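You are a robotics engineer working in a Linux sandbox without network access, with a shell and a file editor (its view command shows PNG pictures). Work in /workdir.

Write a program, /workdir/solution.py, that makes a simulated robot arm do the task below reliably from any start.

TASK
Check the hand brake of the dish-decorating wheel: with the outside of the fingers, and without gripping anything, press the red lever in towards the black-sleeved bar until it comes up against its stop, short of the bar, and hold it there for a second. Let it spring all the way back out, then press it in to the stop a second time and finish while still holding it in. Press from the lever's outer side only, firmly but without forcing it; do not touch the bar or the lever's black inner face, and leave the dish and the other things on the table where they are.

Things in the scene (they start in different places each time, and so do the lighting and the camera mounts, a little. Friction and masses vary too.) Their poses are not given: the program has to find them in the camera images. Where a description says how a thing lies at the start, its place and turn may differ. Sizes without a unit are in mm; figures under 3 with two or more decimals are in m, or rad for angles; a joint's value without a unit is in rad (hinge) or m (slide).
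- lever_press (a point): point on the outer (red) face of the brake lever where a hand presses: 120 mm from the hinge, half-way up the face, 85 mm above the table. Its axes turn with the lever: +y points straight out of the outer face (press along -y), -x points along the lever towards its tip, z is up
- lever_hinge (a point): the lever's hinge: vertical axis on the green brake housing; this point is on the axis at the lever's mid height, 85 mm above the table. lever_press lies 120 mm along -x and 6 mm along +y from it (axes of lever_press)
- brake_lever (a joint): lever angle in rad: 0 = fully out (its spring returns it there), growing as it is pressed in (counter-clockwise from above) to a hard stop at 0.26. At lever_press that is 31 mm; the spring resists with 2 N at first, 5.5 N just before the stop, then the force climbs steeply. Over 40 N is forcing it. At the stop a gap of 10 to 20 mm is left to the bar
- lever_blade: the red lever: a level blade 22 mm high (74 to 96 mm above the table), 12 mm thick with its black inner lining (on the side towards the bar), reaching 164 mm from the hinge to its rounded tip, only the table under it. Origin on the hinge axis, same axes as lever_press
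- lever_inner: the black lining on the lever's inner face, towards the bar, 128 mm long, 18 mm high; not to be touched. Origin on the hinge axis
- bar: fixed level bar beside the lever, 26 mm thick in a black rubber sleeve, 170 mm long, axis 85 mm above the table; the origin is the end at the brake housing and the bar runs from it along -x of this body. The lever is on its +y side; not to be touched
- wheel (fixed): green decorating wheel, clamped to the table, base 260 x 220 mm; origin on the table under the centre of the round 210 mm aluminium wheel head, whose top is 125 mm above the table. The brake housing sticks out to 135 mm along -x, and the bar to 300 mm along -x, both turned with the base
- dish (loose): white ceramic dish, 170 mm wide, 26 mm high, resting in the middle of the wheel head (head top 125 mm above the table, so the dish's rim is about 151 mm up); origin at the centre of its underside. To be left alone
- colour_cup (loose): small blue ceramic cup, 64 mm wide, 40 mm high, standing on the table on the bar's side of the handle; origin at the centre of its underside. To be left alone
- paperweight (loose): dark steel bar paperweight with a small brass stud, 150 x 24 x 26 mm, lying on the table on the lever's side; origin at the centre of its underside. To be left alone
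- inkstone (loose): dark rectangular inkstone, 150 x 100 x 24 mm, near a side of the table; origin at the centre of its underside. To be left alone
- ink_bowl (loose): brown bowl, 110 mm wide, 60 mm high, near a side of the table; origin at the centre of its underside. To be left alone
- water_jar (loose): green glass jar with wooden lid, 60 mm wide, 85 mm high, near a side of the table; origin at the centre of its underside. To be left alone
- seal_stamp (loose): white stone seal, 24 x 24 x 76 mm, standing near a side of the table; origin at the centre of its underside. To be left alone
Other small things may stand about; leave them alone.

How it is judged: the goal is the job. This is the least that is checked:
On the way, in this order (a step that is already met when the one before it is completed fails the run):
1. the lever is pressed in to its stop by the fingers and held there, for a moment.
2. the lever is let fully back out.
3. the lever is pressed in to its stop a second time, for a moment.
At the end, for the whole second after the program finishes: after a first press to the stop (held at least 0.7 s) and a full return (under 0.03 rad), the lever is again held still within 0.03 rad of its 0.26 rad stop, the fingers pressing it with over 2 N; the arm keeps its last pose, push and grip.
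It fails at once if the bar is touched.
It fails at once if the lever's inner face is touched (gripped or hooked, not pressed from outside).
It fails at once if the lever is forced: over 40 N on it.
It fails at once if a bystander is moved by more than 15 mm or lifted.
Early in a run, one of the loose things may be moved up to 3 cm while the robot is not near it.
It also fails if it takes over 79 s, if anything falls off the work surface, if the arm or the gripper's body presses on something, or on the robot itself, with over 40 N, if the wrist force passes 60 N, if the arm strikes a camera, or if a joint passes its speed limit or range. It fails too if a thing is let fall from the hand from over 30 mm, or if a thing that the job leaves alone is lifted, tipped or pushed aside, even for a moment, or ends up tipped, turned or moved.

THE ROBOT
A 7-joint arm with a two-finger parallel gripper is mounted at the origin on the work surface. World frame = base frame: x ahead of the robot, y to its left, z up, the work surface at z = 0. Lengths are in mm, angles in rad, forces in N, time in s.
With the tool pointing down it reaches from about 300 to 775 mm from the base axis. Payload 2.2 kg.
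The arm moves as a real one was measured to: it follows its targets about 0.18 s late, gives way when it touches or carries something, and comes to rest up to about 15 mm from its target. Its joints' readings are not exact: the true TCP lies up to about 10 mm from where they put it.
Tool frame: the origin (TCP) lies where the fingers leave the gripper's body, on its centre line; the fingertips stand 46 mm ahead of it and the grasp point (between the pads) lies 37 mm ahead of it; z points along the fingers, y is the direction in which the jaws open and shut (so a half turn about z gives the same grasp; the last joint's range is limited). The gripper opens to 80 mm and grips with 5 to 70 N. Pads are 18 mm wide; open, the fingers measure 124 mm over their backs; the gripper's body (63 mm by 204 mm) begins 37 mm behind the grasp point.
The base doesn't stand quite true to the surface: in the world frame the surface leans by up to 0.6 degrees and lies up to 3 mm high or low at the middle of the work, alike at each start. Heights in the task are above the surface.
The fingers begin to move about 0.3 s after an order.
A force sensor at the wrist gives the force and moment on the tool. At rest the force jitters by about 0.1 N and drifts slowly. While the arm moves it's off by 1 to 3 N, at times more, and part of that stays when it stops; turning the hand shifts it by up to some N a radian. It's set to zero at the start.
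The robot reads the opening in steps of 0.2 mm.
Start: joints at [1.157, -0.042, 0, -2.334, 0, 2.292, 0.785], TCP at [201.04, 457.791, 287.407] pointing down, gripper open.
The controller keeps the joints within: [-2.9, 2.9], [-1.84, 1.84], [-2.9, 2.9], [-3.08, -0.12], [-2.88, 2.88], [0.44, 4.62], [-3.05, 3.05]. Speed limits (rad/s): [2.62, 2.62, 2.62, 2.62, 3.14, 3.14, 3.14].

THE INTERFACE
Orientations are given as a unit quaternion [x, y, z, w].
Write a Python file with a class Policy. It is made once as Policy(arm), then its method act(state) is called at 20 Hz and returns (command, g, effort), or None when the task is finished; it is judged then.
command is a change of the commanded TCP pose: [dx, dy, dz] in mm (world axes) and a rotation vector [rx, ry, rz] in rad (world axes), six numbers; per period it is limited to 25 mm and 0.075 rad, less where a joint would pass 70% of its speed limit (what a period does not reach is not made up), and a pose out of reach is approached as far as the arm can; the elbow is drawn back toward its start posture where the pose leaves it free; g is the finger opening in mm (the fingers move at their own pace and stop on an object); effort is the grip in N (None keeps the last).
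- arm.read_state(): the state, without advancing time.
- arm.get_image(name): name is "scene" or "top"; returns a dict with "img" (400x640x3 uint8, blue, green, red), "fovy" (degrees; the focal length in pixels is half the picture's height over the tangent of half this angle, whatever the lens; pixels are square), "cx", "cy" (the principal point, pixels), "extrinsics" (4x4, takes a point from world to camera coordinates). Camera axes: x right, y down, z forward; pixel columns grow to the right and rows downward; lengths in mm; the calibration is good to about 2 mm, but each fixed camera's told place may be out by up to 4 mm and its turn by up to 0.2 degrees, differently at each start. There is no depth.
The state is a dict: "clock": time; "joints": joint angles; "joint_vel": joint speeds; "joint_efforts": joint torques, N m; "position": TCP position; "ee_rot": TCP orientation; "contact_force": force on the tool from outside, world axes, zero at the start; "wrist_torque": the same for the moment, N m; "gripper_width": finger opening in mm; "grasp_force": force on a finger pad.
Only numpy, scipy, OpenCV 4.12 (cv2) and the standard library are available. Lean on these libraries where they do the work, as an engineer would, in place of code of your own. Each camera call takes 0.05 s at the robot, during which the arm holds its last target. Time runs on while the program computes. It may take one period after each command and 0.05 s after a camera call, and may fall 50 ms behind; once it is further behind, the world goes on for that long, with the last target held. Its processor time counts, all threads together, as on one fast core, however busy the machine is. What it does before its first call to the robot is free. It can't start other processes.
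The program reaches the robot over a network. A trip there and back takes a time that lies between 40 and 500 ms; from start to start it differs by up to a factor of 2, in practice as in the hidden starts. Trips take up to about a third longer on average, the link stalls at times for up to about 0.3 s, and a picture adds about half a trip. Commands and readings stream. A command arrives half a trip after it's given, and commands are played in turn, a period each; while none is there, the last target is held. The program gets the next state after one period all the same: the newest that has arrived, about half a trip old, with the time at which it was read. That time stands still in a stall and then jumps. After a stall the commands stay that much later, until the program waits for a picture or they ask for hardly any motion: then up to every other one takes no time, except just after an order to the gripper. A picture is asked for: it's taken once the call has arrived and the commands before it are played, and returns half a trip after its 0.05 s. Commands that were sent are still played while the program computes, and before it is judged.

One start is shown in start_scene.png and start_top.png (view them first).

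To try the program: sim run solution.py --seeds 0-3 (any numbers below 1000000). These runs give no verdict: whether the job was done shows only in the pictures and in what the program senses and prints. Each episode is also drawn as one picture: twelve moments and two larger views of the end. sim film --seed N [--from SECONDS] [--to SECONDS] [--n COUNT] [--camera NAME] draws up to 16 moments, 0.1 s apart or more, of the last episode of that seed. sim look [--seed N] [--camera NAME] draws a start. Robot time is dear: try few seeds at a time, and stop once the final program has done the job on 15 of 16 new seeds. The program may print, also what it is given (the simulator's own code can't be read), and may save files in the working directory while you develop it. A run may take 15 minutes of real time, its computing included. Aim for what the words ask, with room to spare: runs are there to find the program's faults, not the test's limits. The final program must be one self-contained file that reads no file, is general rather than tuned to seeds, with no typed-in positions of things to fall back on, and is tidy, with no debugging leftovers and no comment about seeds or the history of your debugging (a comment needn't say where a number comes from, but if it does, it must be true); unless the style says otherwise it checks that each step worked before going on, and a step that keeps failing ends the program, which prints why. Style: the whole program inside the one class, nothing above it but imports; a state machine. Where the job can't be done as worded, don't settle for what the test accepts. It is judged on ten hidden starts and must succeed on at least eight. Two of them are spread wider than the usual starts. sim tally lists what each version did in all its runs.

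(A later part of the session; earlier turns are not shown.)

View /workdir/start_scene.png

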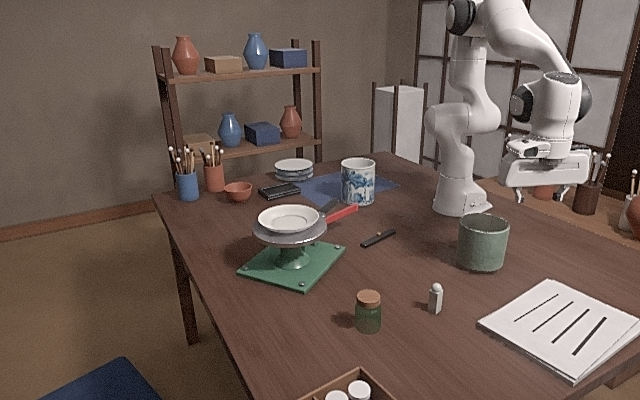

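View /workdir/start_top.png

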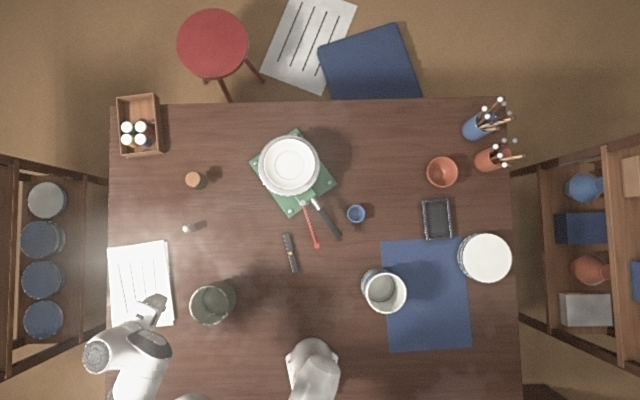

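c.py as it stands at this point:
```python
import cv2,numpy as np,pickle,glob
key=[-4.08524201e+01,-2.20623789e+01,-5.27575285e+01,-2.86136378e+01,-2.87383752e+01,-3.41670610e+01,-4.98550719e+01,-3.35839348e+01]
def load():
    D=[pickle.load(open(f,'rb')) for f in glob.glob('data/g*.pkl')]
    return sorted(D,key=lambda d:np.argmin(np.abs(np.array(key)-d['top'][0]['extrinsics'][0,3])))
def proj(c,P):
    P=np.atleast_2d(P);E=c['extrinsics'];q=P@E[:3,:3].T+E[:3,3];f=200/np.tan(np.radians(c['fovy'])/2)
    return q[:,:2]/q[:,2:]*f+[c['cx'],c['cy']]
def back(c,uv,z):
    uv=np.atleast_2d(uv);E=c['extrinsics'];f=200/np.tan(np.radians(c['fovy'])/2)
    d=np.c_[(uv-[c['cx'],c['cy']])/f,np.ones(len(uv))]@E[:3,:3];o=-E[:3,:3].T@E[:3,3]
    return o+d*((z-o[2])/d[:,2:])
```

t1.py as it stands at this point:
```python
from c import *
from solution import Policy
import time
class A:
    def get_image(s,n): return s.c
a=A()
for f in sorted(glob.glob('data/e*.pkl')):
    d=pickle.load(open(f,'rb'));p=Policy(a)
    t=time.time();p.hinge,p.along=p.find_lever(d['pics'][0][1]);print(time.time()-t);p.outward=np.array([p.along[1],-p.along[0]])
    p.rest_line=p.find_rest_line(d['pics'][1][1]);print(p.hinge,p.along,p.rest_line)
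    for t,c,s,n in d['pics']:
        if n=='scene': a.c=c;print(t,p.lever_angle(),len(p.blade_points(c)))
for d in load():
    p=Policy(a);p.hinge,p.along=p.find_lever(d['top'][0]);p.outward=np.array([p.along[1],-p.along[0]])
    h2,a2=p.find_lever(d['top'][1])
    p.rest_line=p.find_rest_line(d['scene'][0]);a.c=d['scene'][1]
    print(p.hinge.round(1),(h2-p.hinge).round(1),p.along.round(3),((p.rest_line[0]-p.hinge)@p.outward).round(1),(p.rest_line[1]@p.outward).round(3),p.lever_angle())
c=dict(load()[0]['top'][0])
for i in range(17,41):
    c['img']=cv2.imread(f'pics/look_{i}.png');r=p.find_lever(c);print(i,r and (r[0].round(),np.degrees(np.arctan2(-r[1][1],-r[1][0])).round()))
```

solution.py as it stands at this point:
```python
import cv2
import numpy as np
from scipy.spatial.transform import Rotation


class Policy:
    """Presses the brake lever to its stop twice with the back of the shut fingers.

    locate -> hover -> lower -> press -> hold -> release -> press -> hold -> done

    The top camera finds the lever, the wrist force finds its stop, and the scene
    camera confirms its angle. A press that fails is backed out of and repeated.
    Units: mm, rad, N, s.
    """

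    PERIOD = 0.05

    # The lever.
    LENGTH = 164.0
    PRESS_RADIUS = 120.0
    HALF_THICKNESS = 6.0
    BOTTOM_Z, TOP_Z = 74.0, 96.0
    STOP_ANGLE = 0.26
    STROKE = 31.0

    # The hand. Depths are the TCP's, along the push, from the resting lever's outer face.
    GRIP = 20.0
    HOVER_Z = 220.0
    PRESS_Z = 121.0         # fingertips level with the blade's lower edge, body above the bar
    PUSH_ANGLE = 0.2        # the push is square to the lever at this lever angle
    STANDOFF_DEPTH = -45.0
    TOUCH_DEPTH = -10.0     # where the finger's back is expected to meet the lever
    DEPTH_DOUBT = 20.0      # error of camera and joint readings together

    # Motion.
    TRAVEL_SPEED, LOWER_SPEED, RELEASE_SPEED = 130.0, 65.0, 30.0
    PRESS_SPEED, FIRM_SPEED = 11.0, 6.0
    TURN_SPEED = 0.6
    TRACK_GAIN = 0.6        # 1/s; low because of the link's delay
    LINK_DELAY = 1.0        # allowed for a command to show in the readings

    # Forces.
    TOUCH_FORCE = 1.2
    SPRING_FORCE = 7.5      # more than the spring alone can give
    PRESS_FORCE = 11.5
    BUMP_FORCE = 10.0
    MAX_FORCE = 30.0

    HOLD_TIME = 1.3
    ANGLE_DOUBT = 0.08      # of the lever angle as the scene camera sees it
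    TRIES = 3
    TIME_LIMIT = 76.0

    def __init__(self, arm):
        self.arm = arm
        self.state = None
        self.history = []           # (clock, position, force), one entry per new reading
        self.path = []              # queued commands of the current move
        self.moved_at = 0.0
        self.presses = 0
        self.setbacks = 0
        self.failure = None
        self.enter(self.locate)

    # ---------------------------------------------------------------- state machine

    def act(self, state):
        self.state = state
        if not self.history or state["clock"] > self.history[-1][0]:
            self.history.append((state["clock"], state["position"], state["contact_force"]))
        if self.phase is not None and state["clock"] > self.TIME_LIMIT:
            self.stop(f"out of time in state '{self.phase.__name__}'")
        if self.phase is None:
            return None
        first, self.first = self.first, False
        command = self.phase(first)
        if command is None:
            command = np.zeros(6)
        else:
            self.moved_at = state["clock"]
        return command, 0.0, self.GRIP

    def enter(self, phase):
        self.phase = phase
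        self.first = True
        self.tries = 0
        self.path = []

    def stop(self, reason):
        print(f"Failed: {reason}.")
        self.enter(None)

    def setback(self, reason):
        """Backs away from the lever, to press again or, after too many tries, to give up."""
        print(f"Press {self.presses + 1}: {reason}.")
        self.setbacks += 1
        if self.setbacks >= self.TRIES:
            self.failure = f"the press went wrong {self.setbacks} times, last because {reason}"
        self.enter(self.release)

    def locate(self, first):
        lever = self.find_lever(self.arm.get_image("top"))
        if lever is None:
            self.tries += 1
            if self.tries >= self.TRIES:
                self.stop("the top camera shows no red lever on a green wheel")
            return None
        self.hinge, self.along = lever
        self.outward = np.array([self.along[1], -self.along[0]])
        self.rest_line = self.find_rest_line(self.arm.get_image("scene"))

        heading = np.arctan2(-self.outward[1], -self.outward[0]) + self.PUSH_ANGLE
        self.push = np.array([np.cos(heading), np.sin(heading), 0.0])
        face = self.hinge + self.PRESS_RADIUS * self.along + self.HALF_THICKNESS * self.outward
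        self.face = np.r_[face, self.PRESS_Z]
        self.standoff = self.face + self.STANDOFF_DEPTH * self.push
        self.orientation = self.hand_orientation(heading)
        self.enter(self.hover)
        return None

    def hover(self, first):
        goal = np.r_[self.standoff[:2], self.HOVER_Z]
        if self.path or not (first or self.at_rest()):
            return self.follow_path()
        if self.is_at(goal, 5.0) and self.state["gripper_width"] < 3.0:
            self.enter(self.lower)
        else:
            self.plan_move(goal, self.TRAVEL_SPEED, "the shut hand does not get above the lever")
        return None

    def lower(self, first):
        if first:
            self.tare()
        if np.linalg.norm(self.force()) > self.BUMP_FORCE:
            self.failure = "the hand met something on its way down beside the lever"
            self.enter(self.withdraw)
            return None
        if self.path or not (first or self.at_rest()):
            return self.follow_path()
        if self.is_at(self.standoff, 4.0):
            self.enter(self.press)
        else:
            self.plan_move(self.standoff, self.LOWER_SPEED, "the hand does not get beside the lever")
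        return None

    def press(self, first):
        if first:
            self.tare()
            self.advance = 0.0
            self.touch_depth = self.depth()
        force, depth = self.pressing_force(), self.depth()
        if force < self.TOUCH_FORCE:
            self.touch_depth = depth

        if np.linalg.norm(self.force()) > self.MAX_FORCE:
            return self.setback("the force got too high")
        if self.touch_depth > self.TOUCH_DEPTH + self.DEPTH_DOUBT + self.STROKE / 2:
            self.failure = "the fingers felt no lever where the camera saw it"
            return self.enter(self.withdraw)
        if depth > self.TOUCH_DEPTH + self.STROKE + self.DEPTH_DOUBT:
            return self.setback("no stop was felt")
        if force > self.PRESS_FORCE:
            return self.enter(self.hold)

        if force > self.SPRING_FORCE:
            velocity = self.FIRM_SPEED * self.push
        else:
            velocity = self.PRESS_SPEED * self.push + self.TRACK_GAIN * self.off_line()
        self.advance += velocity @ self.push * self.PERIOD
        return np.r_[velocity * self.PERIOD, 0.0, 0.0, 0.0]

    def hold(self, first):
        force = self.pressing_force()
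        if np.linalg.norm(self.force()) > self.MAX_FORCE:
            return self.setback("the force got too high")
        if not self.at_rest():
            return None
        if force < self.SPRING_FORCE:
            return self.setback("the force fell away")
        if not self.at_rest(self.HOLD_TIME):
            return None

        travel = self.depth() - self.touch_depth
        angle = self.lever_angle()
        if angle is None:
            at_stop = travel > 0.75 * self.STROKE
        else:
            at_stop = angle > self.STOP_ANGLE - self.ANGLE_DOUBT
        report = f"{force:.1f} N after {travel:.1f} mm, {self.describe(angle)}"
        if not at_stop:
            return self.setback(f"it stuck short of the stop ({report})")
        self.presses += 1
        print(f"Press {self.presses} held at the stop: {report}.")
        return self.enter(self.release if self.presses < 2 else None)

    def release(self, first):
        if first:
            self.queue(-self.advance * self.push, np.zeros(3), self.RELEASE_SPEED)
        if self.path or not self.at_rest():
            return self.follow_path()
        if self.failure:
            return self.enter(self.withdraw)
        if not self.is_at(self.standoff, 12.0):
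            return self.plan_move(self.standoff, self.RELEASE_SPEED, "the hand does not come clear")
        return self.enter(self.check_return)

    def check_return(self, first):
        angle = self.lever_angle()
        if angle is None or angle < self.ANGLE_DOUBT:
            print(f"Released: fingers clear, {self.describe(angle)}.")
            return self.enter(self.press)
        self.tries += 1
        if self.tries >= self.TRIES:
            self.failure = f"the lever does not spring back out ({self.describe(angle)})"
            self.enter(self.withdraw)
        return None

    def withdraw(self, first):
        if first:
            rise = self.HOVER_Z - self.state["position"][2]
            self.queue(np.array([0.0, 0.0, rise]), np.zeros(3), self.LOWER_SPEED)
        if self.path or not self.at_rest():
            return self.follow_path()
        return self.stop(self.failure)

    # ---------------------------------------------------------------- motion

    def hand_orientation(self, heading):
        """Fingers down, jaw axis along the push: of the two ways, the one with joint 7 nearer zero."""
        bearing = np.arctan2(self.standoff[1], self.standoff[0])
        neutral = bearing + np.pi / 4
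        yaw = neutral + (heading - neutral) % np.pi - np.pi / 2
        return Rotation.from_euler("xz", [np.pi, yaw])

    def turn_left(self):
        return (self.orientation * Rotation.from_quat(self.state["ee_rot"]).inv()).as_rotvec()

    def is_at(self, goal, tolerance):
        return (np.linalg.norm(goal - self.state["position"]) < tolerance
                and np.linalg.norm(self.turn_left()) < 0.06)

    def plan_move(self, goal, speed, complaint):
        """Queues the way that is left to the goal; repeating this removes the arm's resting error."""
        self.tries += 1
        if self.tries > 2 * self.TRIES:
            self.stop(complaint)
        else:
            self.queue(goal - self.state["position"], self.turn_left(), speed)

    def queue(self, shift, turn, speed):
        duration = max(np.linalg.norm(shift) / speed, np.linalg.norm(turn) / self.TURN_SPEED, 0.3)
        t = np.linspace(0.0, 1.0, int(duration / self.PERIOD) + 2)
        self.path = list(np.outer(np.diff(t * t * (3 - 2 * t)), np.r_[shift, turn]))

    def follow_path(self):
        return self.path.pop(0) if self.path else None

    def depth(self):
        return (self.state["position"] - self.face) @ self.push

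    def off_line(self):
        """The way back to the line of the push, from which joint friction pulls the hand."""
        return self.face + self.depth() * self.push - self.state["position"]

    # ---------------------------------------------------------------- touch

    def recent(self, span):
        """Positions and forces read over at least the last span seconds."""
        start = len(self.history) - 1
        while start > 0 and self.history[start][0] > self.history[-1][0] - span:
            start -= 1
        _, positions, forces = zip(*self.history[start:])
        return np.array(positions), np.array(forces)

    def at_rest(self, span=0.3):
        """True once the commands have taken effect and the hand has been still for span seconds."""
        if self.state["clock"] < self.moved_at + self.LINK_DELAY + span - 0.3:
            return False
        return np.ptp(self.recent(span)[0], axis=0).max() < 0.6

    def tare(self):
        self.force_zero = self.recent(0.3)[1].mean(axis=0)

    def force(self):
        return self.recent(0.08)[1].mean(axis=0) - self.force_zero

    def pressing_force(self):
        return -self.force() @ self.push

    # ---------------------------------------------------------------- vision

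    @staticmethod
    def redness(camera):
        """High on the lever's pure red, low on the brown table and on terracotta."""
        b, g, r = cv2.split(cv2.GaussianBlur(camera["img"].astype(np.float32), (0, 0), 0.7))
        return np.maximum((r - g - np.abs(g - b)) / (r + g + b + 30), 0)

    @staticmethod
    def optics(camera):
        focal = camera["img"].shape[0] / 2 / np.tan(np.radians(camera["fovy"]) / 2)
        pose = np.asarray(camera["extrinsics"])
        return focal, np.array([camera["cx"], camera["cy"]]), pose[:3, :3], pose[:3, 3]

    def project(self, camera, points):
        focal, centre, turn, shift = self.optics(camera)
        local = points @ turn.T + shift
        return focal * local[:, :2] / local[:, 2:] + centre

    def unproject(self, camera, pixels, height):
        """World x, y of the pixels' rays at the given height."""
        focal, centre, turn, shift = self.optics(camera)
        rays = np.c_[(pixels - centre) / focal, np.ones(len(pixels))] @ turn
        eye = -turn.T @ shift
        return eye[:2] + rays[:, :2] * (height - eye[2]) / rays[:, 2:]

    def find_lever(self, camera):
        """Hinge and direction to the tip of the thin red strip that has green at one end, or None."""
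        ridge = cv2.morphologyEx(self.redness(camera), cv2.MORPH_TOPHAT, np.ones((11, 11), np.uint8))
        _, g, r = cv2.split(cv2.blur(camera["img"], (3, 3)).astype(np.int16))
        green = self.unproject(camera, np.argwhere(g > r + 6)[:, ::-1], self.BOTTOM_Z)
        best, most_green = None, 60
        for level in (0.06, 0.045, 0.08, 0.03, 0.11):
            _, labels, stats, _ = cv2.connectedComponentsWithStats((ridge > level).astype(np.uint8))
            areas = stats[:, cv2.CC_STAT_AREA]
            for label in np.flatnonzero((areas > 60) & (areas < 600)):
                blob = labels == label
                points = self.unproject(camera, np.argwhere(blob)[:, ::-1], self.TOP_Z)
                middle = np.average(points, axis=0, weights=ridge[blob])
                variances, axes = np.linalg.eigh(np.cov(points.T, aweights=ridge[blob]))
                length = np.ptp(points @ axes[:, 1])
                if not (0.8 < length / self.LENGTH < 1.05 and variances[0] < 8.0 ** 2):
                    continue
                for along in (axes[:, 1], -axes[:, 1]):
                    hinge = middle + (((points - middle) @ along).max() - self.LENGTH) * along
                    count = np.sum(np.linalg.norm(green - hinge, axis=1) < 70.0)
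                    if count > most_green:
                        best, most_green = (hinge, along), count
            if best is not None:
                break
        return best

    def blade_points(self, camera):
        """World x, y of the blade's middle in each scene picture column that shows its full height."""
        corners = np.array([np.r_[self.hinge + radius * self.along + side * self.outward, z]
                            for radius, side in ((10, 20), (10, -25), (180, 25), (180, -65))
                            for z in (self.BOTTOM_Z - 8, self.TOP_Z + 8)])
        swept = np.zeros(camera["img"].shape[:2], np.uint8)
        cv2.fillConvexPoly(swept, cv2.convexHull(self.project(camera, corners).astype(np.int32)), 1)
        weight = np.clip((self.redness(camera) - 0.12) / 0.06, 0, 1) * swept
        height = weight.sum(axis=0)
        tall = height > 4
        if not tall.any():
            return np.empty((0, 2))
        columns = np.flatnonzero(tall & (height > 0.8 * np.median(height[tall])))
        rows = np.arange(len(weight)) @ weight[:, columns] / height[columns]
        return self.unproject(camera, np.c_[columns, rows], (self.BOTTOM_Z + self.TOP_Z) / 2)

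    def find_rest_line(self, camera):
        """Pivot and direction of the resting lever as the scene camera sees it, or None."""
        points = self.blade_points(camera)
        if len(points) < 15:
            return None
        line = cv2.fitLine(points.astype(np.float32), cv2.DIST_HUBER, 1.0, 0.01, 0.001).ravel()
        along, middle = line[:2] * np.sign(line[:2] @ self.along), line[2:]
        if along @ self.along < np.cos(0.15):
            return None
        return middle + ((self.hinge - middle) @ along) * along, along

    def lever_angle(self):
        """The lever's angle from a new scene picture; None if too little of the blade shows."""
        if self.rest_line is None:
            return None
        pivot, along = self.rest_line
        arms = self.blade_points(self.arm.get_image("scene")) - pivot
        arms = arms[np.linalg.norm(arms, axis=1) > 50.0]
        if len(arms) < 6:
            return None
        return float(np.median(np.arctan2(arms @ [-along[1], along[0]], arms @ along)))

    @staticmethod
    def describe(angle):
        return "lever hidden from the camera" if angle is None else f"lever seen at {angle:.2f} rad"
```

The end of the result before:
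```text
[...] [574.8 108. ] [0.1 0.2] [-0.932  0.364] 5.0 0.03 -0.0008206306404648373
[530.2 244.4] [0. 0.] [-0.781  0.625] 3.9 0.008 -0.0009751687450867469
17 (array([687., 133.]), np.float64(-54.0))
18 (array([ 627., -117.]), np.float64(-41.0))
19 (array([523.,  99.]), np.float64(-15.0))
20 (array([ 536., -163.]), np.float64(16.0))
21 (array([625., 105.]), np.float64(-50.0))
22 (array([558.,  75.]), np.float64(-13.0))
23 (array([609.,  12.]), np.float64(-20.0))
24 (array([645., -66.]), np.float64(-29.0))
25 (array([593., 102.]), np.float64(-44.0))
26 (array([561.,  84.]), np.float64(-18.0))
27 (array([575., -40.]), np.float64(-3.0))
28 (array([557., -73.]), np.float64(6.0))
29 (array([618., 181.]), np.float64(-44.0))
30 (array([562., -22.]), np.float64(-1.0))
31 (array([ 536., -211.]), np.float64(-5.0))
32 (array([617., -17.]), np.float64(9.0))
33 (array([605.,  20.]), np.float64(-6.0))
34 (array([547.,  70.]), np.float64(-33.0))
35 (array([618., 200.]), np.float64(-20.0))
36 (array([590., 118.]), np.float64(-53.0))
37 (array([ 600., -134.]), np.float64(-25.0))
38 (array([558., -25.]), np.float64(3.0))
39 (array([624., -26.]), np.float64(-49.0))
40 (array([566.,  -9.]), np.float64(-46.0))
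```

```bash
cd /workdir; cat solution.py tail.py > dev.py; sim run dev.py --seeds 2,4,7,103 2>&1 || sim run dev.py --seeds 2-5
```

```text
seed 2: ran (39.3 s)
  peaks (forces smoothed over 0.04 s; joint_speed as a share of its limit): {'wrist_N': 14.19, 'joint_speed': 0.32}
  printed:
    Press 1 held at the stop: 13.3 N after 35.3 mm, lever seen at 0.27 rad.
    Released: fingers clear, lever seen at 0.02 rad.
    Press 2 held at the stop: 13.7 N after 35.9 mm, lever seen at 0.28 rad.
    id -52.76
seed 4: ran (42.53 s)
  peaks (forces smoothed over 0.04 s; joint_speed as a share of its limit): {'wrist_N': 15.12, 'joint_speed': 0.25}
  printed:
    Press 1 held at the stop: 14.2 N after 38.0 mm, lever seen at 0.27 rad.
    Released: fingers clear, lever seen at -0.01 rad.
    Press 2 held at the stop: 14.8 N after 39.2 mm, lever seen at 0.27 rad.
    id -28.74
seed 7: ran (40.93 s)
  peaks (forces smoothed over 0.04 s; joint_speed as a share of its limit): {'wrist_N': 16.16, 'joint_speed': 0.38}
  printed:
    Press 1 held at the stop: 15.1 N after 35.8 mm, lever seen at 0.18 rad.
    Released: fingers clear, lever seen at -0.00 rad.
    Press 2 held at the stop: 14.5 N after 37.6 mm, lever seen at 0.20 rad.
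    id -33.58
seed 103: ran (46.94 s)
  peaks (forces smoothed over 0.04 s; joint_speed as a share of its limit): {'wrist_N': 16.79, 'joint_speed': 0.15}
  printed:
    Press 1 held at the stop: 15.0 N after 32.5 mm, lever seen at 0.31 rad.
    Released: fingers clear, lever seen at 0.01 rad.
    Press 2 held at the stop: 14.7 N after 32.1 mm, lever seen at 0.31 rad.
    id -28.88
seed 2 drawn, picture: /workdir/pics/film_14_2.png
seed 4 drawn, picture: /workdir/pics/film_14_4.png
seed 7 drawn, picture: /workdir/pics/film_14_7.png
seed 103 drawn, picture: /workdir/pics/film_14_103.png
4 run
```

```bash
cd /workdir; cat > a2.py <<'E'
from c import *
import sys
from solution import Policy
from scipy.spatial.transform import Rotation as R
rows=[];Z=6
fs=[f'data/r{k}.pkl' for k in sys.argv[1:]]
for f in fs:
    d=pickle.load(open(f,'rb'));h,u,n=d['geo'];N=d['push'];U=np.cross([0,0,1],N);P=d['face'];B=np.array([N,U,[0,0,1]])
    print(f,P.round())
    import itertools
    for ph,g in itertools.groupby(d['log'],key=lambda l:l[0]):
        g=list(g);X=np.array([B@(s['position']-P) for _,_,s in g]);F=np.array([B@s['contact_force'] for _,_,s in g]);T=np.array([B@s['wrist_torque'] for _,_,s in g])
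        print('  %-13s %.1f-%.1f'%(ph,g[0][2]['clock'],g[-1][2]['clock']),'end',X[-1].round(1),'U',X[:,1].min().round(1),X[:,1].max().round(1),'z',X[:,2].min().round(1),X[:,2].max().round(1),'F',F[-1].round(1),'T',T[-1].round(2))
    r=[]
    p=Policy(None);p.hinge,p.along,p.outward=h,u,n
    for t,c,s,nm in d['pics']:
        if nm=='scene':
            x,y=proj(c,np.r_[P[:2],85])[0].astype(int);x0,y0=x-45,y-35
            im=cv2.resize(c['img'][y0:y0+56,x0:x0+76],None,fx=Z,fy=Z,interpolation=cv2.INTER_CUBIC)
            def dot(Q,col):
                for q in proj(c,Q): cv2.circle(im,tuple(((q-[x0,y0]+.5)*Z).astype(int)),2,col,-1)
            b=p.blade_points(c);dot(np.c_[b,np.full(len(b),85)],(0,255,255))
            Rm=R.from_quat(s['ee_rot'])
            dot(Rm.apply([[a*9,bb*10,46] for a in(-1,1) for bb in(-1,1)])+s['position'],(0,255,0))
            if t=='locate': dot(np.array([np.r_[h+rr*u+6*n,z] for rr in(15,120,164) for z in(74,96)]),(255,255,0))
            r.append(im)
    rows.append(np.hstack(r[:4]))
cv2.imwrite('z0.png',np.vstack(rows))
E
python3 a2.py -52.76 -28.74 -33.58 -28.88
```

View /workdir/z0.png

```text
data/r-52.76.pkl [548. 169. 121.]
  locate        0.0-0.0 end [ -54.9 -448.1  164.9] U -448.1 -448.1 z 164.9 164.9 F [0. 0. 0.] T [-0. -0. -0.]
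  hover         0.9-7.0 end [-45.5  -1.   99.2] U -448.1 -0.7 z 96.2 164.9 F [-0.4 -0.4 -0.1] T [ 0.08 -0.05  0.01]
  lower         7.0-9.7 end [-43.3  -0.    1.7] U -1.6 0.1 z 1.2 99.2 F [-0.1 -0.4  0. ] T [ 0.08 -0.01  0.01]
  press         9.8-18.7 end [16.5 -2.6  0.2] U -2.6 4.6 z -5.9 1.7 F [-11.9  -2.2  -2.4] T [-0.31  2.24  0.  ]
  hold          18.8-20.7 end [16.8 -2.7  0.3] U -2.7 -2.6 z 0.2 0.3 F [-13.5  -2.2  -3.1] T [-0.28  2.55  0.02]
  release       21.2-25.4 end [-42.4  -0.6   5.6] U -3.0 0.0 z 0.3 6.6 F [-0.1 -0.4 -0. ] T [ 0.07 -0.04  0.01]
  check_return  25.4-25.4 end [-42.4  -0.6   5.7] U -0.6 -0.6 z 5.7 5.7 F [-0.3 -0.4  0.1] T [ 0.06 -0.03  0.01]
  press         25.9-35.0 end [16.5 -2.7  0.1] U -2.7 1.7 z -5.5 5.7 F [-12.1  -3.3  -2.8] T [-0.5   2.31 -0.02]
  hold          35.1-37.0 end [16.9 -2.8  0.2] U -2.9 -2.7 z 0.1 0.2 F [-14.   -3.1  -3.2] T [-0.49  2.68 -0.  ]
data/r-28.74.pkl [618. 174. 121.]
  locate        0.0-0.0 end [ 116.7 -490.1  164.9] U -490.1 -490.1 z 164.9 164.9 F [0. 0. 0.] T [-0.    0.01  0.01]
  hover         1.7-8.9 end [-45.   -0.4  99.1] U -490.1 -0.1 z 96.0 164.9 F [-0.5  0.9  0.1] T [ 0.09 -0.02 -0.  ]
  lower         9.0-11.7 end [-43.1  -0.2   1.4] U -0.8 0.1 z 0.9 99.1 F [-0.7  0.9  0. ] T [ 0.1   0.03 -0.  ]
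  press         11.8-20.7 end [15.2 -2.8  0.8] U -2.8 4.1 z -5.6 1.5 F [-12.5  -1.2  -2.1] T [-0.31  2.35  0.01]
  hold          20.7-22.6 end [15.7 -3.   0.9] U -3.0 -2.8 z 0.8 1.0 F [-14.7  -1.   -3.1] T [-0.27  2.81  0.03]
  release       23.5-27.8 end [-43.1   2.    4.2] U -3.1 2.0 z 0.9 5.2 F [-0.4  1.   0.3] T [ 0.1  -0.02  0.  ]
  check_return  27.9-27.9 end [-43.1   2.    4.2] U 2.0 2.0 z 4.2 4.2 F [-0.3  1.1  0.1] T [ 0.11 -0.02 -0.01]
  press         28.8-37.8 end [15.2 -2.9  0.9] U -2.9 2.0 z -5.5 4.2 F [-12.3  -1.5  -1.9] T [-0.46  2.29 -0.01]
  hold          37.8-39.7 end [15.9 -3.1  1.1] U -3.1 -2.9 z 0.9 1.1 F [-15.1  -1.7  -3. ] T [-0.47  2.89  0.01]
data/r-33.58.pkl [440. 324. 121.]
  locate        0.0-0.0 end [  -9.2 -273.8  164.9] U -273.8 -273.8 z 164.9 164.9 F [0. 0. 0.] T [-0.   -0.    0.01]
  hover         1.7-7.4 end [-44.8  -0.3  99.3] U -273.9 0.1 z 97.3 165.0 F [ 0.3 -1.1  0.1] T [ 0.04 -0.03 -0.01]
  lower         7.5-10.3 end [-45.8   0.2   0.2] U -0.5 0.9 z 0.2 99.3 F [-0.2 -1.   0. ] T [ 0.04 -0.02 -0.01]
  press         10.4-19.2 end [11.1 -3.4  0.4] U -3.4 3.9 z -6.2 0.4 F [-11.8  -3.4  -3.9] T [-0.51  2.4   0.  ]
  hold          19.3-21.2 end [11.7 -3.5  0.5] U -3.5 -3.3 z 0.4 0.6 F [-15.   -3.7  -5.1] T [-0.52  2.98  0.02]
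  release       22.0-26.3 end [-45.    2.2   6.6] U -3.6 2.4 z 0.5 7.7 F [ 0.4 -1.  -0.1] T [ 0.04 -0.07 -0.  ]
  check_return  26.3-26.3 end [-45.    2.3   6.6] U 2.3 2.3 z 6.6 6.6 F [ 0.2 -1.   0.1] T [ 0.04 -0.07 -0.  ]
  press         27.3-36.1 end [11.  -3.2  0.3] U -3.2 2.1 z -6.2 6.7 F [-11.6  -4.4  -3.5] T [-0.68  2.35 -0.02]
  hold          36.1-38.1 end [11.6 -3.3  0.4] U -3.3 -3.2 z 0.3 0.4 F [-14.4  -4.6  -4.4] T [-0.69  2.84  0.  ]
data/r-28.88.pkl [ 391. -183.  121.]
  locate        0.0-0.0 end [-657.   123.5  164.9] U 123.5 123.5 z 164.9 164.9 F [0. 0. 0.] T [ 0. -0. -0.]
  hover         1.6-9.5 end [-45.   -0.3  99.2] U -4.4 123.5 z 99.0 164.9 F [ 0.3 -0.4 -0.4] T [-0.01 -0.01 -0.01]
  lower         9.6-12.4 end [-43.1   1.9   0.7] U -0.4 4.0 z 0.7 99.4 F [ 0.3 -0.3  0.1] T [-0.01 -0.03 -0.01]
  press         12.4-21.9 end [28.6 -2.9 -0.6] U -3.0 2.0 z -1.1 2.0 F [-11.7  -5.7   4. ] T [-1.05  2.23 -0.02]
  hold          22.0-23.9 end [29.2 -2.9 -0.4] U -2.9 -2.9 z -0.6 -0.4 F [-14.5  -6.2   5. ] T [-1.16  2.78 -0.01]
  release       24.8-30.9 end [-46.6   1.4   0.7] U -2.9 7.4 z -6.8 0.7 F [ 0.2 -0.1 -0.2] T [-0.02 -0.01 -0.01]
  check_return  31.0-31.0 end [-46.5   1.5   0.7] U 1.5 1.5 z 0.7 0.7 F [ 0.2 -0.2 -0.3] T [-0.01 -0.01 -0.  ]
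  press         31.9-42.3 end [28.4 -3.2 -0.3] U -3.3 1.5 z -0.7 6.5 F [-11.7  -5.3   4.6] T [-1.02  2.25 -0.03]
  hold          42.3-44.2 end [28.9 -3.2 -0.2] U -3.2 -3.2 z -0.3 -0.1 F [-14.6  -5.4   5.7] T [-1.01  2.78 -0.04]
```

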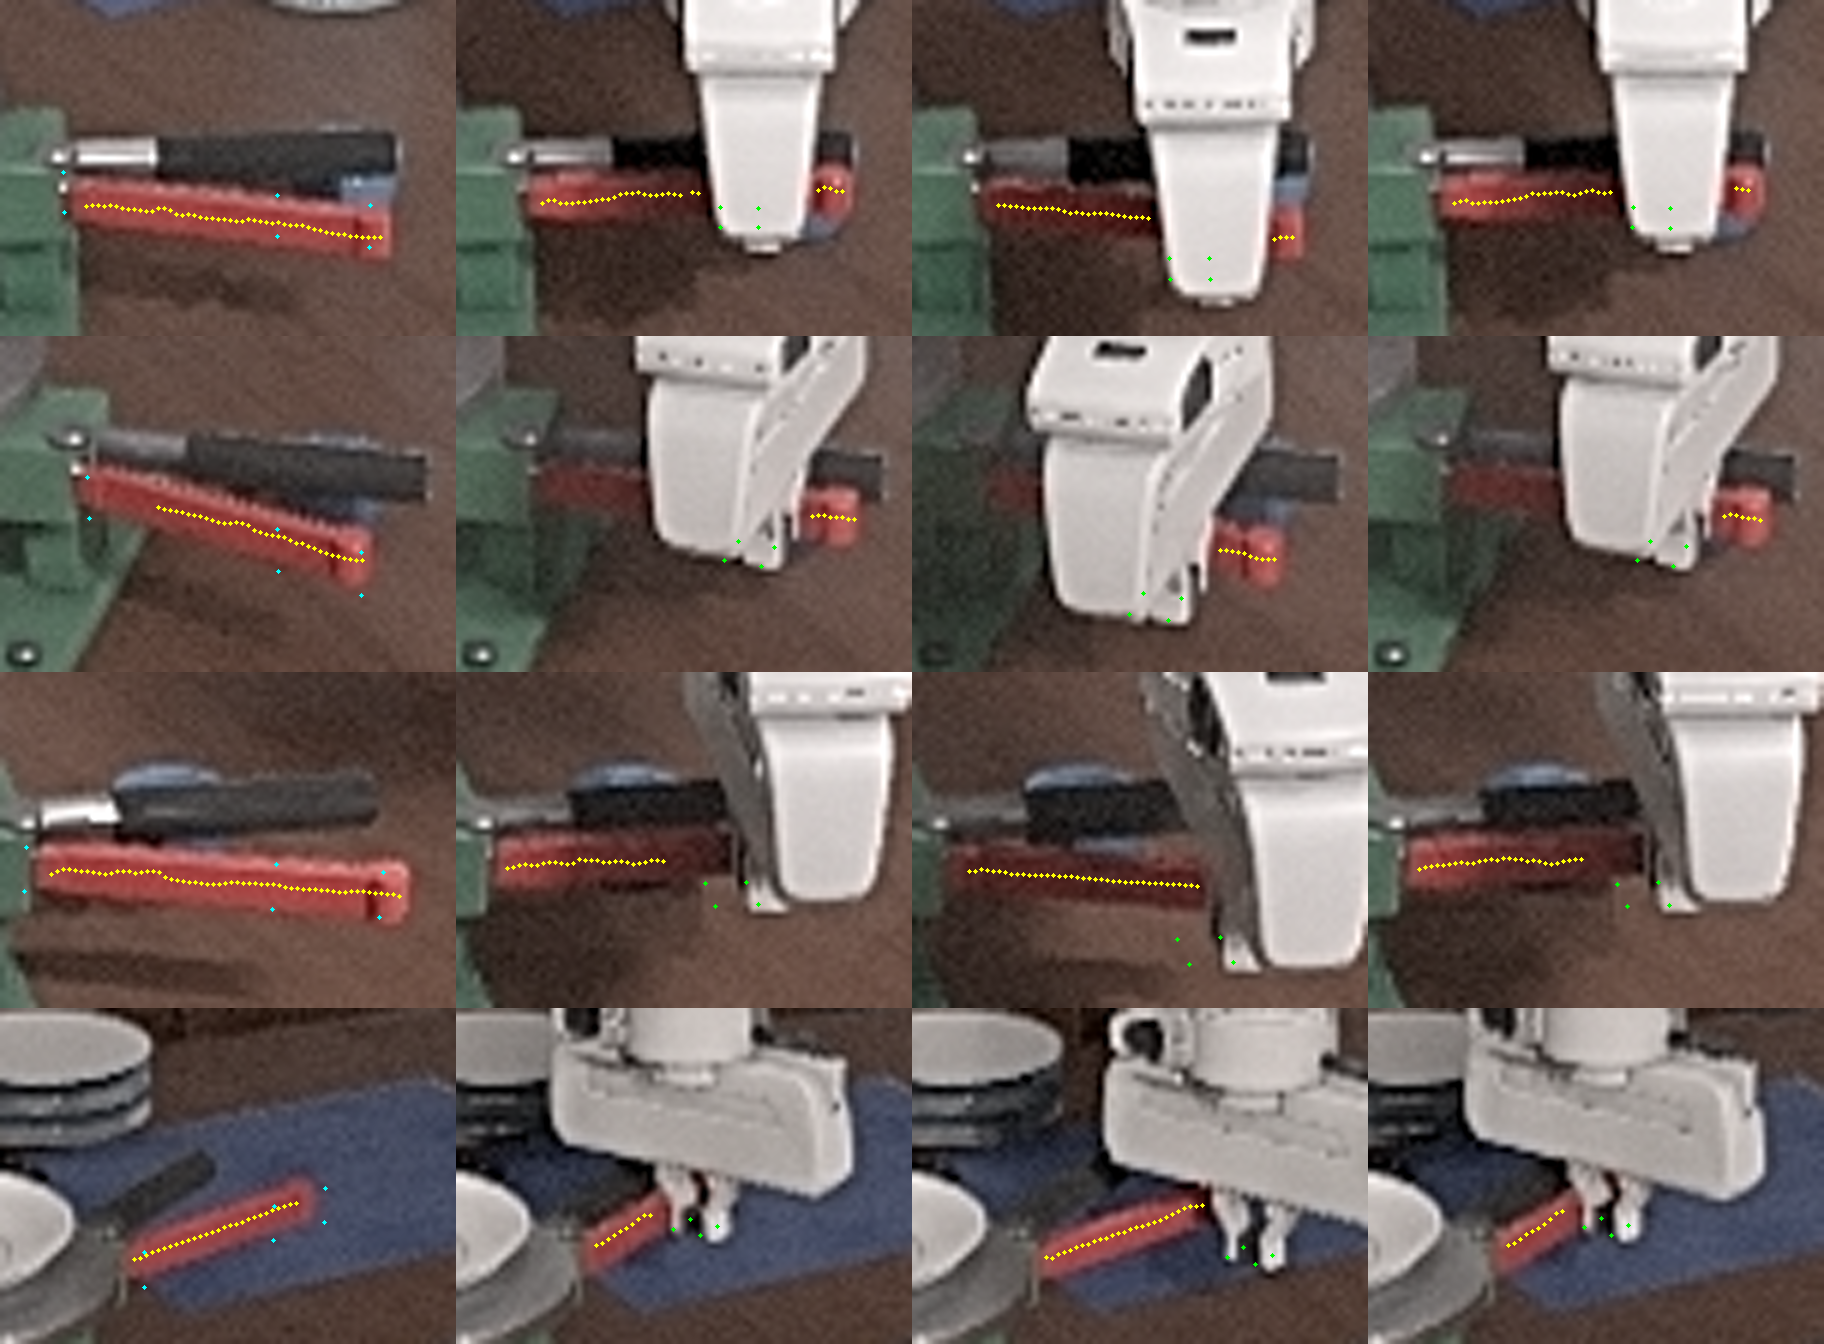

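```bash
cd /workdir; cat > a3.py <<'E'
from c import *
import sys
from solution import Policy
from scipy.spatial.transform import Rotation as R
fs=[f'data/r{k}.pkl' for k in sys.argv[1:]] or sorted(glob.glob('data/[er]*.pkl'))
out=[]
for f in fs:
    d=pickle.load(open(f,'rb'));h,u,n=d['geo']
    p=Policy(None);p.hinge,p.along,p.outward=h,u,n
    S=[x for x in d['pics'] if x[3]=='scene'];rl=p.find_rest_line(S[0][1])
    H=[x for x in S if x[0]=='hold']
    if not H or rl is None: print(f,'none');continue
    _,c,s,_=H[0];piv,al=rl
    a=np.arctan2(al[1],al[0])+.26;u2=np.array([np.cos(a),np.sin(a)]);n2=np.array([u2[1],-u2[0]])
    Rm=R.from_quat(s['ee_rot']);tip=s['position']+Rm.apply([0,0,46])+np.r_[n2*15,0]
    x,y=proj(c,tip)[0].astype(int);x0,y0=x-12,y-12;Z=8
    im=cv2.resize(c['img'][y0:y0+24,x0:x0+26],None,fx=Z,fy=Z,interpolation=cv2.INTER_CUBIC)
    m=im.min(2).astype(float);w=m>(np.percentile(m,95)+np.median(m[-20:]))/2
    yy,xx=np.nonzero(w);k=yy>=yy.max()-2;px=np.array([xx[k].mean(),yy.max()]);cv2.circle(im,tuple(px.astype(int)),3,(0,255,0),-1)
    uv=(px+.5)/Z-.5+[x0,y0];A,B=back(c,uv,0)[0],back(c,uv,200)[0]
    t=(36-(A[:2]-piv)@n2)/((B-A)[:2]@n2);Q=A+t*(B-A)
    print(f,s['position'].round(),'tip z read %.1f seen %.1f  diff %.1f  r %.0f'%(tip[2],Q[2],Q[2]-tip[2],(Q[:2]-piv)@u2))
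    out.append(im)
while len(out)%8: out.append(out[0]*0)
cv2.imwrite('z0.png',np.vstack([np.hstack(out[i:i+8]) for i in range(0,len(out),8)]))
E
python3 a3.py
```

View /workdir/z0.png

```text
data/e-22.06.pkl [491. -48. 122.] tip z read 76.2 seen 80.4  diff 4.2  r 100
data/e-40.85.pkl [518.  52. 115.] tip z read 69.2 seen 65.8  diff -3.4  r 120
data/r-28.74.pkl [604. 166. 122.] tip z read 76.0 seen 75.0  diff -1.0  r 129
data/r-28.88.pkl [ 402. -211.  121.] tip z read 74.6 seen 71.8  diff -2.8  r 110
data/r-33.58.pkl [432. 315. 122.] tip z read 75.6 seen 74.5  diff -1.1  r 133
data/r-52.76.pkl [537. 156. 121.] tip z read 75.3 seen 74.1  diff -1.2  r 133
```

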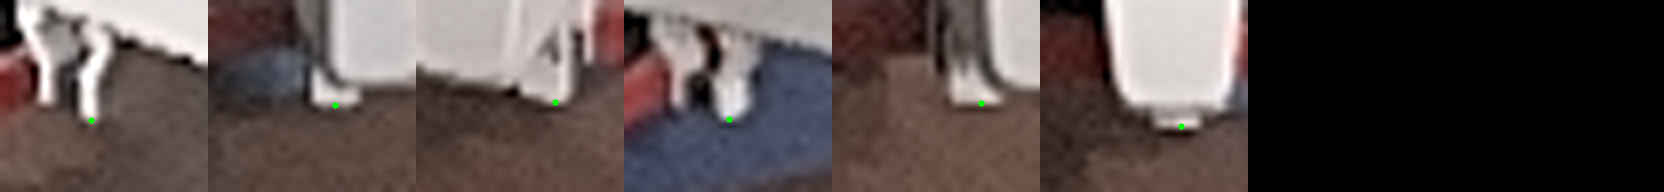

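```bash
cd /workdir; python3 - <<'E'
s=open('solution.py').read()
def rep(a,b):
    global s
    assert s.count(a)==1,a
    s=s.replace(a,b)
rep('''    locate -> hover -> lower -> press -> hold -> release -> press -> hold -> done

    The top camera finds the lever, the wrist force finds its stop, and the scene
    camera confirms its angle. A press that fails is backed out of and repeated.
    Units: mm, rad, N, s.
''','''    locate -> hover -> lower -> press -> hold -> release -> check_return -> press -> hold

    The top camera finds the lever, the wrist force finds its stop, and the scene
    camera gives a coarse check of its angle. A press that fails is backed out of and
    repeated; a failure that stays ends the program, by way of withdraw if the hand is down.
    Each state is a method that returns this period's command, or None to stand still.
    Units: mm, rad, N, s.
''')
rep("PRESS_RADIUS = 120.0","PRESS_RADIUS = 116.0    # keeps the finger's edge off the knob at the tip")
rep("PRESS_Z = 121.0         # fingertips level with the blade's lower edge, body above the bar","PRESS_Z = 122.0         # fingertips near the blade's lower edge, body well above the bar")
rep("STANDOFF_DEPTH = -45.0","STANDOFF_DEPTH = -52.0")
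rep("TOUCH_DEPTH = -10.0 ","TOUCH_DEPTH = -14.0 ")
rep("DEPTH_DOUBT = 20.0      # error of camera and joint readings together","DEPTH_DOUBT = 25.0      # allowed for the camera's and the joint readings' errors together")
rep("LINK_DELAY = 1.0 ","LINK_DELAY = 0.8 ")
rep("self.LINK_DELAY + span - 0.3","self.LINK_DELAY + span")
rep("HOLD_TIME = 1.3","HOLD_TIME = 1.2")
rep("    ANGLE_DOUBT = 0.08      # of the lever angle as the scene camera sees it\n","    SEEN_OUT, SEEN_IN = 0.09, 0.21      # limits on the lever angle as the scene camera sees it\n")
rep("angle < self.ANGLE_DOUBT","angle < self.SEEN_OUT")
rep('''        if angle is None:
            at_stop = travel > 0.75 * self.STROKE
        else:
            at_stop = angle > self.STOP_ANGLE - self.ANGLE_DOUBT
''','''        at_stop = travel > 0.85 * self.STROKE or (angle is not None and angle > self.SEEN_IN)
''')
rep("    STOP_ANGLE = 0.26\n","")
rep("self.TOUCH_DEPTH + self.DEPTH_DOUBT + self.STROKE / 2","self.TOUCH_DEPTH + self.DEPTH_DOUBT + self.STROKE / 3")
rep('''        self.failure = None
        self.enter''','''        self.failure = None
        self.force_zero = np.zeros(3)
        self.advance = 0.0          # how far the current press has moved the command
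        self.touch_depth = None     # the last depth at which the fingers felt nothing
        self.enter''')
rep('''            self.touch_depth = self.depth()
        force, depth = self.pressing_force(), self.depth()
        if force < self.TOUCH_FORCE:''','''        force, depth = self.pressing_force(), self.depth()
        if first or force < self.TOUCH_FORCE:''')
open('solution.py','w').write(s)
E
for s in $(seq 200 239); do sim look --seed $s --camera top >/dev/null; done
cat > t2.py <<'E'
from c import *
from solution import Policy
import time
p=Policy(None);c=dict(load()[0]['top'][0]);rng=np.random.default_rng(0)
ids=list(range(1,16,2))+list(range(17,81));bad=0;worst=np.zeros(2);tm=0;T=[]
for i in ids:
    im=cv2.imread(f'pics/look_{i}.png');c['img']=im;r0=p.find_lever(c)
    if r0 is None: print('MISS',i);continue
    o=im.copy()
    for rr in(0,116,164): cv2.circle(o,tuple(proj(c,np.r_[r0[0]+rr*r0[1],96])[0].round().astype(int)),1,(0,255,255),-1)
    x,y=proj(c,np.r_[r0[0]+80*r0[1],96])[0].astype(int);T.append(cv2.resize(o[y-35:y+35,x-35:x+35],None,fx=2,fy=2))
    for name,g,off in(('dark',[.5]*3,0),('bright',[1.5]*3,0),('warm',[.82,.95,1.12],0),('cool',[1.15,1,.87],0),('haze',[.7]*3,65)):
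        c['img']=np.clip(im*np.array(g)+off+rng.normal(0,2,im.shape),0,255).astype(np.uint8);t=time.time();r=p.find_lever(c);tm=max(tm,time.time()-t)
        if r is None: print('miss',i,name);continue
        e=np.array([np.linalg.norm(r[0]+116*r[1]-r0[0]-116*r0[1]),np.linalg.norm(r[1]-r0[1])])
        if e[0]>7: print(i,name,e)
        worst=np.maximum(worst,e)
print(worst,tm)
cv2.imwrite('z0.png',np.vstack([np.hstack(T[i:i+12]) for i in range(0,72,12)]))
E
python3 t2.py
```

View /workdir/z0.png

```text
miss 3 warm
5 cool [8.11432790e+00 6.41791938e-03]
7 bright [9.30715532e+00 8.20562749e-04]
9 cool [9.49214113 0.02794326]
11 cool [536.53651141   0.74141217]
miss 13 warm
15 bright [8.5026313e+00 5.8186706e-04]
miss 15 warm
17 bright [8.91528448 0.01228493]
miss 17 warm
19 dark [1.05616733e+01 3.26042979e-03]
miss 19 warm
20 bright [1.09573529e+01 1.00404639e-03]
20 cool [7.43086212e+00 5.51830008e-03]
miss 22 warm
miss 23 warm
miss 23 cool
24 cool [7.89215866 0.02413818]
25 bright [8.75938564 0.03873395]
25 cool [1.09249520e+01 6.99836466e-03]
29 bright [7.61894239 0.00779373]
miss 33 warm
36 bright [1.11632891e+01 5.72543455e-03]
36 cool [8.15654181 0.00966844]
miss 38 warm
miss 39 warm
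miss 41 warm
42 cool [8.82065187 0.01665112]
miss 45 warm
miss 47 warm
miss 50 warm
51 bright [14.68890246  0.01546871]
51 cool [7.3887068  0.01368079]
miss 53 warm
miss 54 warm
miss 55 warm
58 dark [7.06655960e+00 3.65423201e-03]
miss 60 warm
miss 61 warm
miss 62 warm
miss 63 warm
miss 64 cool
miss 65 warm
miss 65 cool
miss 66 warm
66 cool [5.87959762e+02 5.22369185e-01]
miss 67 warm
68 bright [7.36107315e+00 3.37962278e-03]
miss 68 warm
miss 69 warm
miss 70 warm
70 cool [791.28810902   0.94262732]
72 bright [8.22602382 0.03328641]
miss 72 warm
73 bright [8.41575426 0.01095872]
miss 74 warm
miss 75 warm
76 bright [8.72730192 0.00953868]
miss 76 warm
77 cool [11.78881919  0.01818157]
miss 79 warm
[791.28810902   0.94262732] 0.114990234375
```

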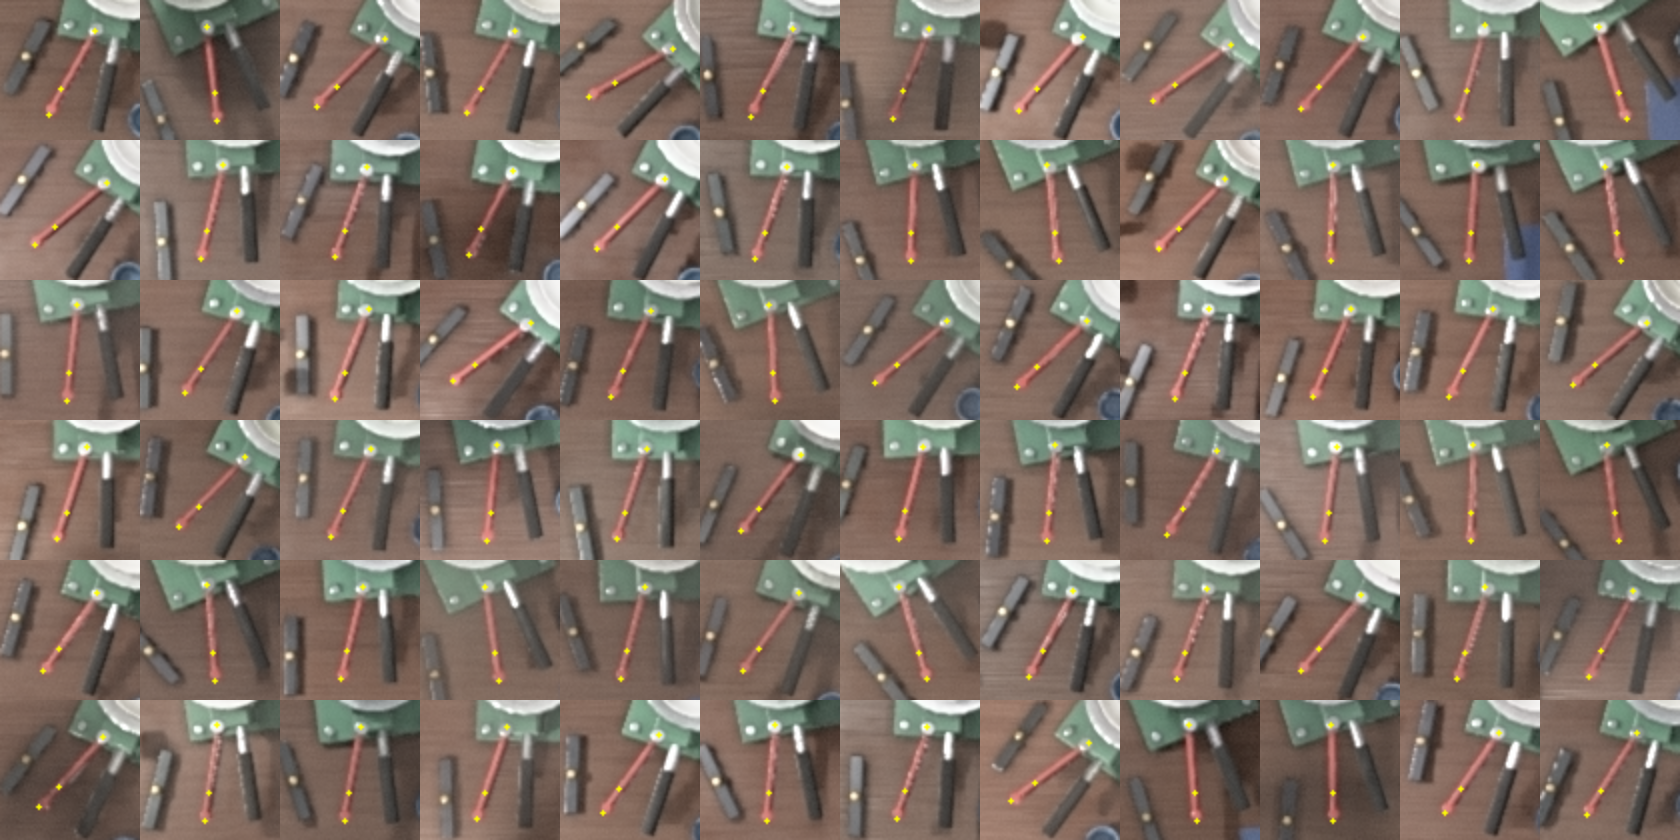

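```bash
cd /workdir; python3 - <<'E'
s=open('solution.py').read()
def rep(a,b):
    global s
    assert s.count(a)==1,a
    s=s.replace(a,b)
rep("np.abs(g - b)","np.maximum(g - b, 0)")
rep("_, g, r = cv2.split(cv2.blur(camera[\"img\"], (3, 3)).astype(np.int16))","b, g, r = cv2.split(cv2.blur(camera[\"img\"], (3, 3)).astype(np.float32))")
rep("np.argwhere(g > r + 6)","np.argwhere(g > 0.55 * (r + b) + 2)")
open('solution.py','w').write(s)
E
python3 t2.py; python3 t1.py | head -12
cat > t3.py <<'E'
from c import *
from solution import Policy
class A:
    def get_image(s,n): return s.c
a=A()
for f in sorted(glob.glob('data/r*.pkl')):
    d=pickle.load(open(f,'rb'));p=Policy(a);p.hinge,p.along=p.find_lever(d['pics'][0][1]);p.outward=np.array([p.along[1],-p.along[0]])
    p.rest_line=p.find_rest_line(d['pics'][1][1]);o=[]
    for t,c,s,n in d['pics'][2:]: a.c=c;o.append(p.describe(p.lever_angle())[-9:])
    print(f,o)
E
python3 t3.py
```

```text
miss 3 haze
miss 5 haze
7 bright [9.30715532e+00 8.20562749e-04]
miss 9 haze
miss 13 haze
15 bright [8.5026313e+00 5.8186706e-04]
miss 15 haze
17 bright [8.91528448 0.01228493]
miss 17 haze
19 dark [1.05616733e+01 3.26042979e-03]
miss 19 haze
20 bright [1.09573529e+01 1.00404639e-03]
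20 cool [7.40079566e+00 7.76832056e-04]
miss 22 haze
miss 23 haze
25 bright [8.75938564 0.03873395]
miss 25 haze
29 bright [7.61894239 0.00779373]
miss 29 haze
miss 33 haze
miss 35 haze
36 bright [1.11632891e+01 5.72543455e-03]
miss 36 haze
miss 38 haze
miss 39 haze
miss 41 haze
miss 45 haze
miss 47 haze
miss 48 haze
miss 50 haze
51 bright [14.68890246  0.01546871]
miss 53 haze
miss 54 haze
miss 55 haze
58 dark [7.06654977e+00 3.66417093e-03]
miss 60 haze
miss 61 haze
miss 62 haze
miss 63 haze
miss 64 haze
miss 65 haze
miss 66 haze
miss 67 haze
68 bright [7.36107315e+00 3.37962278e-03]
miss 68 haze
miss 69 haze
miss 70 haze
72 bright [8.22602382 0.03328641]
miss 72 haze
73 bright [8.41575426 0.01095872]
miss 74 haze
miss 75 haze
76 bright [8.72730192 0.00953868]
miss 76 haze
miss 78 haze
miss 79 haze
[14.68890246  0.07965485] 0.13465189933776855
0.014508485794067383
[605.11370922 -13.34834221] [-0.99519734 -0.09788897] (array([605.291373  , -15.34331496]), array([-0.99605787, -0.08870569]))
 -8.75299759699085e-05 39
down -0.003979373647200037 36
hold 0.273297585921353 21
rel -0.018632724623261706 28
0.0178220272064209
[620.45008973   6.89798429] [-0.87276938  0.48813279] (array([6.16583258e+02, 1.79064823e-01]), array([-0.866714  ,  0.49880537]))
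 0.004036973739180114 47
down 0.024844373804772082 18
hold 0.2681898010929912 15
rel -0.0024282085595895776 20
data/r-28.74.pkl [' 0.27 rad', '-0.01 rad', ' 0.26 rad']
data/r-28.88.pkl [' 0.29 rad', ' 0.00 rad', ' 0.29 rad']
data/r-33.58.pkl [' 0.18 rad', ' 0.00 rad', ' 0.20 rad']
data/r-52.76.pkl [' 0.27 rad', ' 0.01 rad', ' 0.28 rad']
```

```bash
cd /workdir; python3 - <<'E'
s=open('solution.py').read()
def rep(a,b):
    global s
    assert s.count(a)==1,a
    s=s.replace(a,b)
rep("g > 0.55 * (r + b) + 2","g > 0.525 * (r + b) + 1")
rep('''                if not (0.8 < length / self.LENGTH < 1.05 and variances[0] < 8.0 ** 2):
''','''                is_strip = 0.8 < length / self.LENGTH < 1.05 and variances[0] < 8.0 ** 2
                if not is_strip or np.linalg.norm(middle) > self.REACH + self.LENGTH / 2:
''')
rep("    GRIP = 20.0\n","    GRIP = 20.0\n    REACH = 775.0\n")
open('solution.py','w').write(s)
E
python3 t2.py | grep -iv bright
cat > t4.py <<'E'
from c import *
from solution import Policy
p=Policy(None);c=dict(load()[0]['top'][0]);o=[]
for i in list(range(1,16,2))+list(range(17,81)):
    c['img']=cv2.imread(f'pics/look_{i}.png');h,u=p.find_lever(c)
    b,g,r=cv2.split(cv2.blur(c['img'],(3,3)).astype(np.float32));G=p.unproject(c,np.argwhere(g>.525*(r+b)+1)[:,::-1],74)
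    o.append(((np.linalg.norm(G-h,axis=1)<70).sum(),(np.linalg.norm(G-h-150*u-14*u,axis=1)<70).sum()))
print(np.min(o,0),np.max(o,0))
E
python3 t4.py
```

```text
19 dark [1.05616733e+01 3.26042979e-03]
20 cool [7.40079566e+00 7.76832056e-04]
58 dark [7.06654977e+00 3.66417093e-03]
[14.68890246  0.07965485] 0.1060636043548584
[391   0] [632   0]
```

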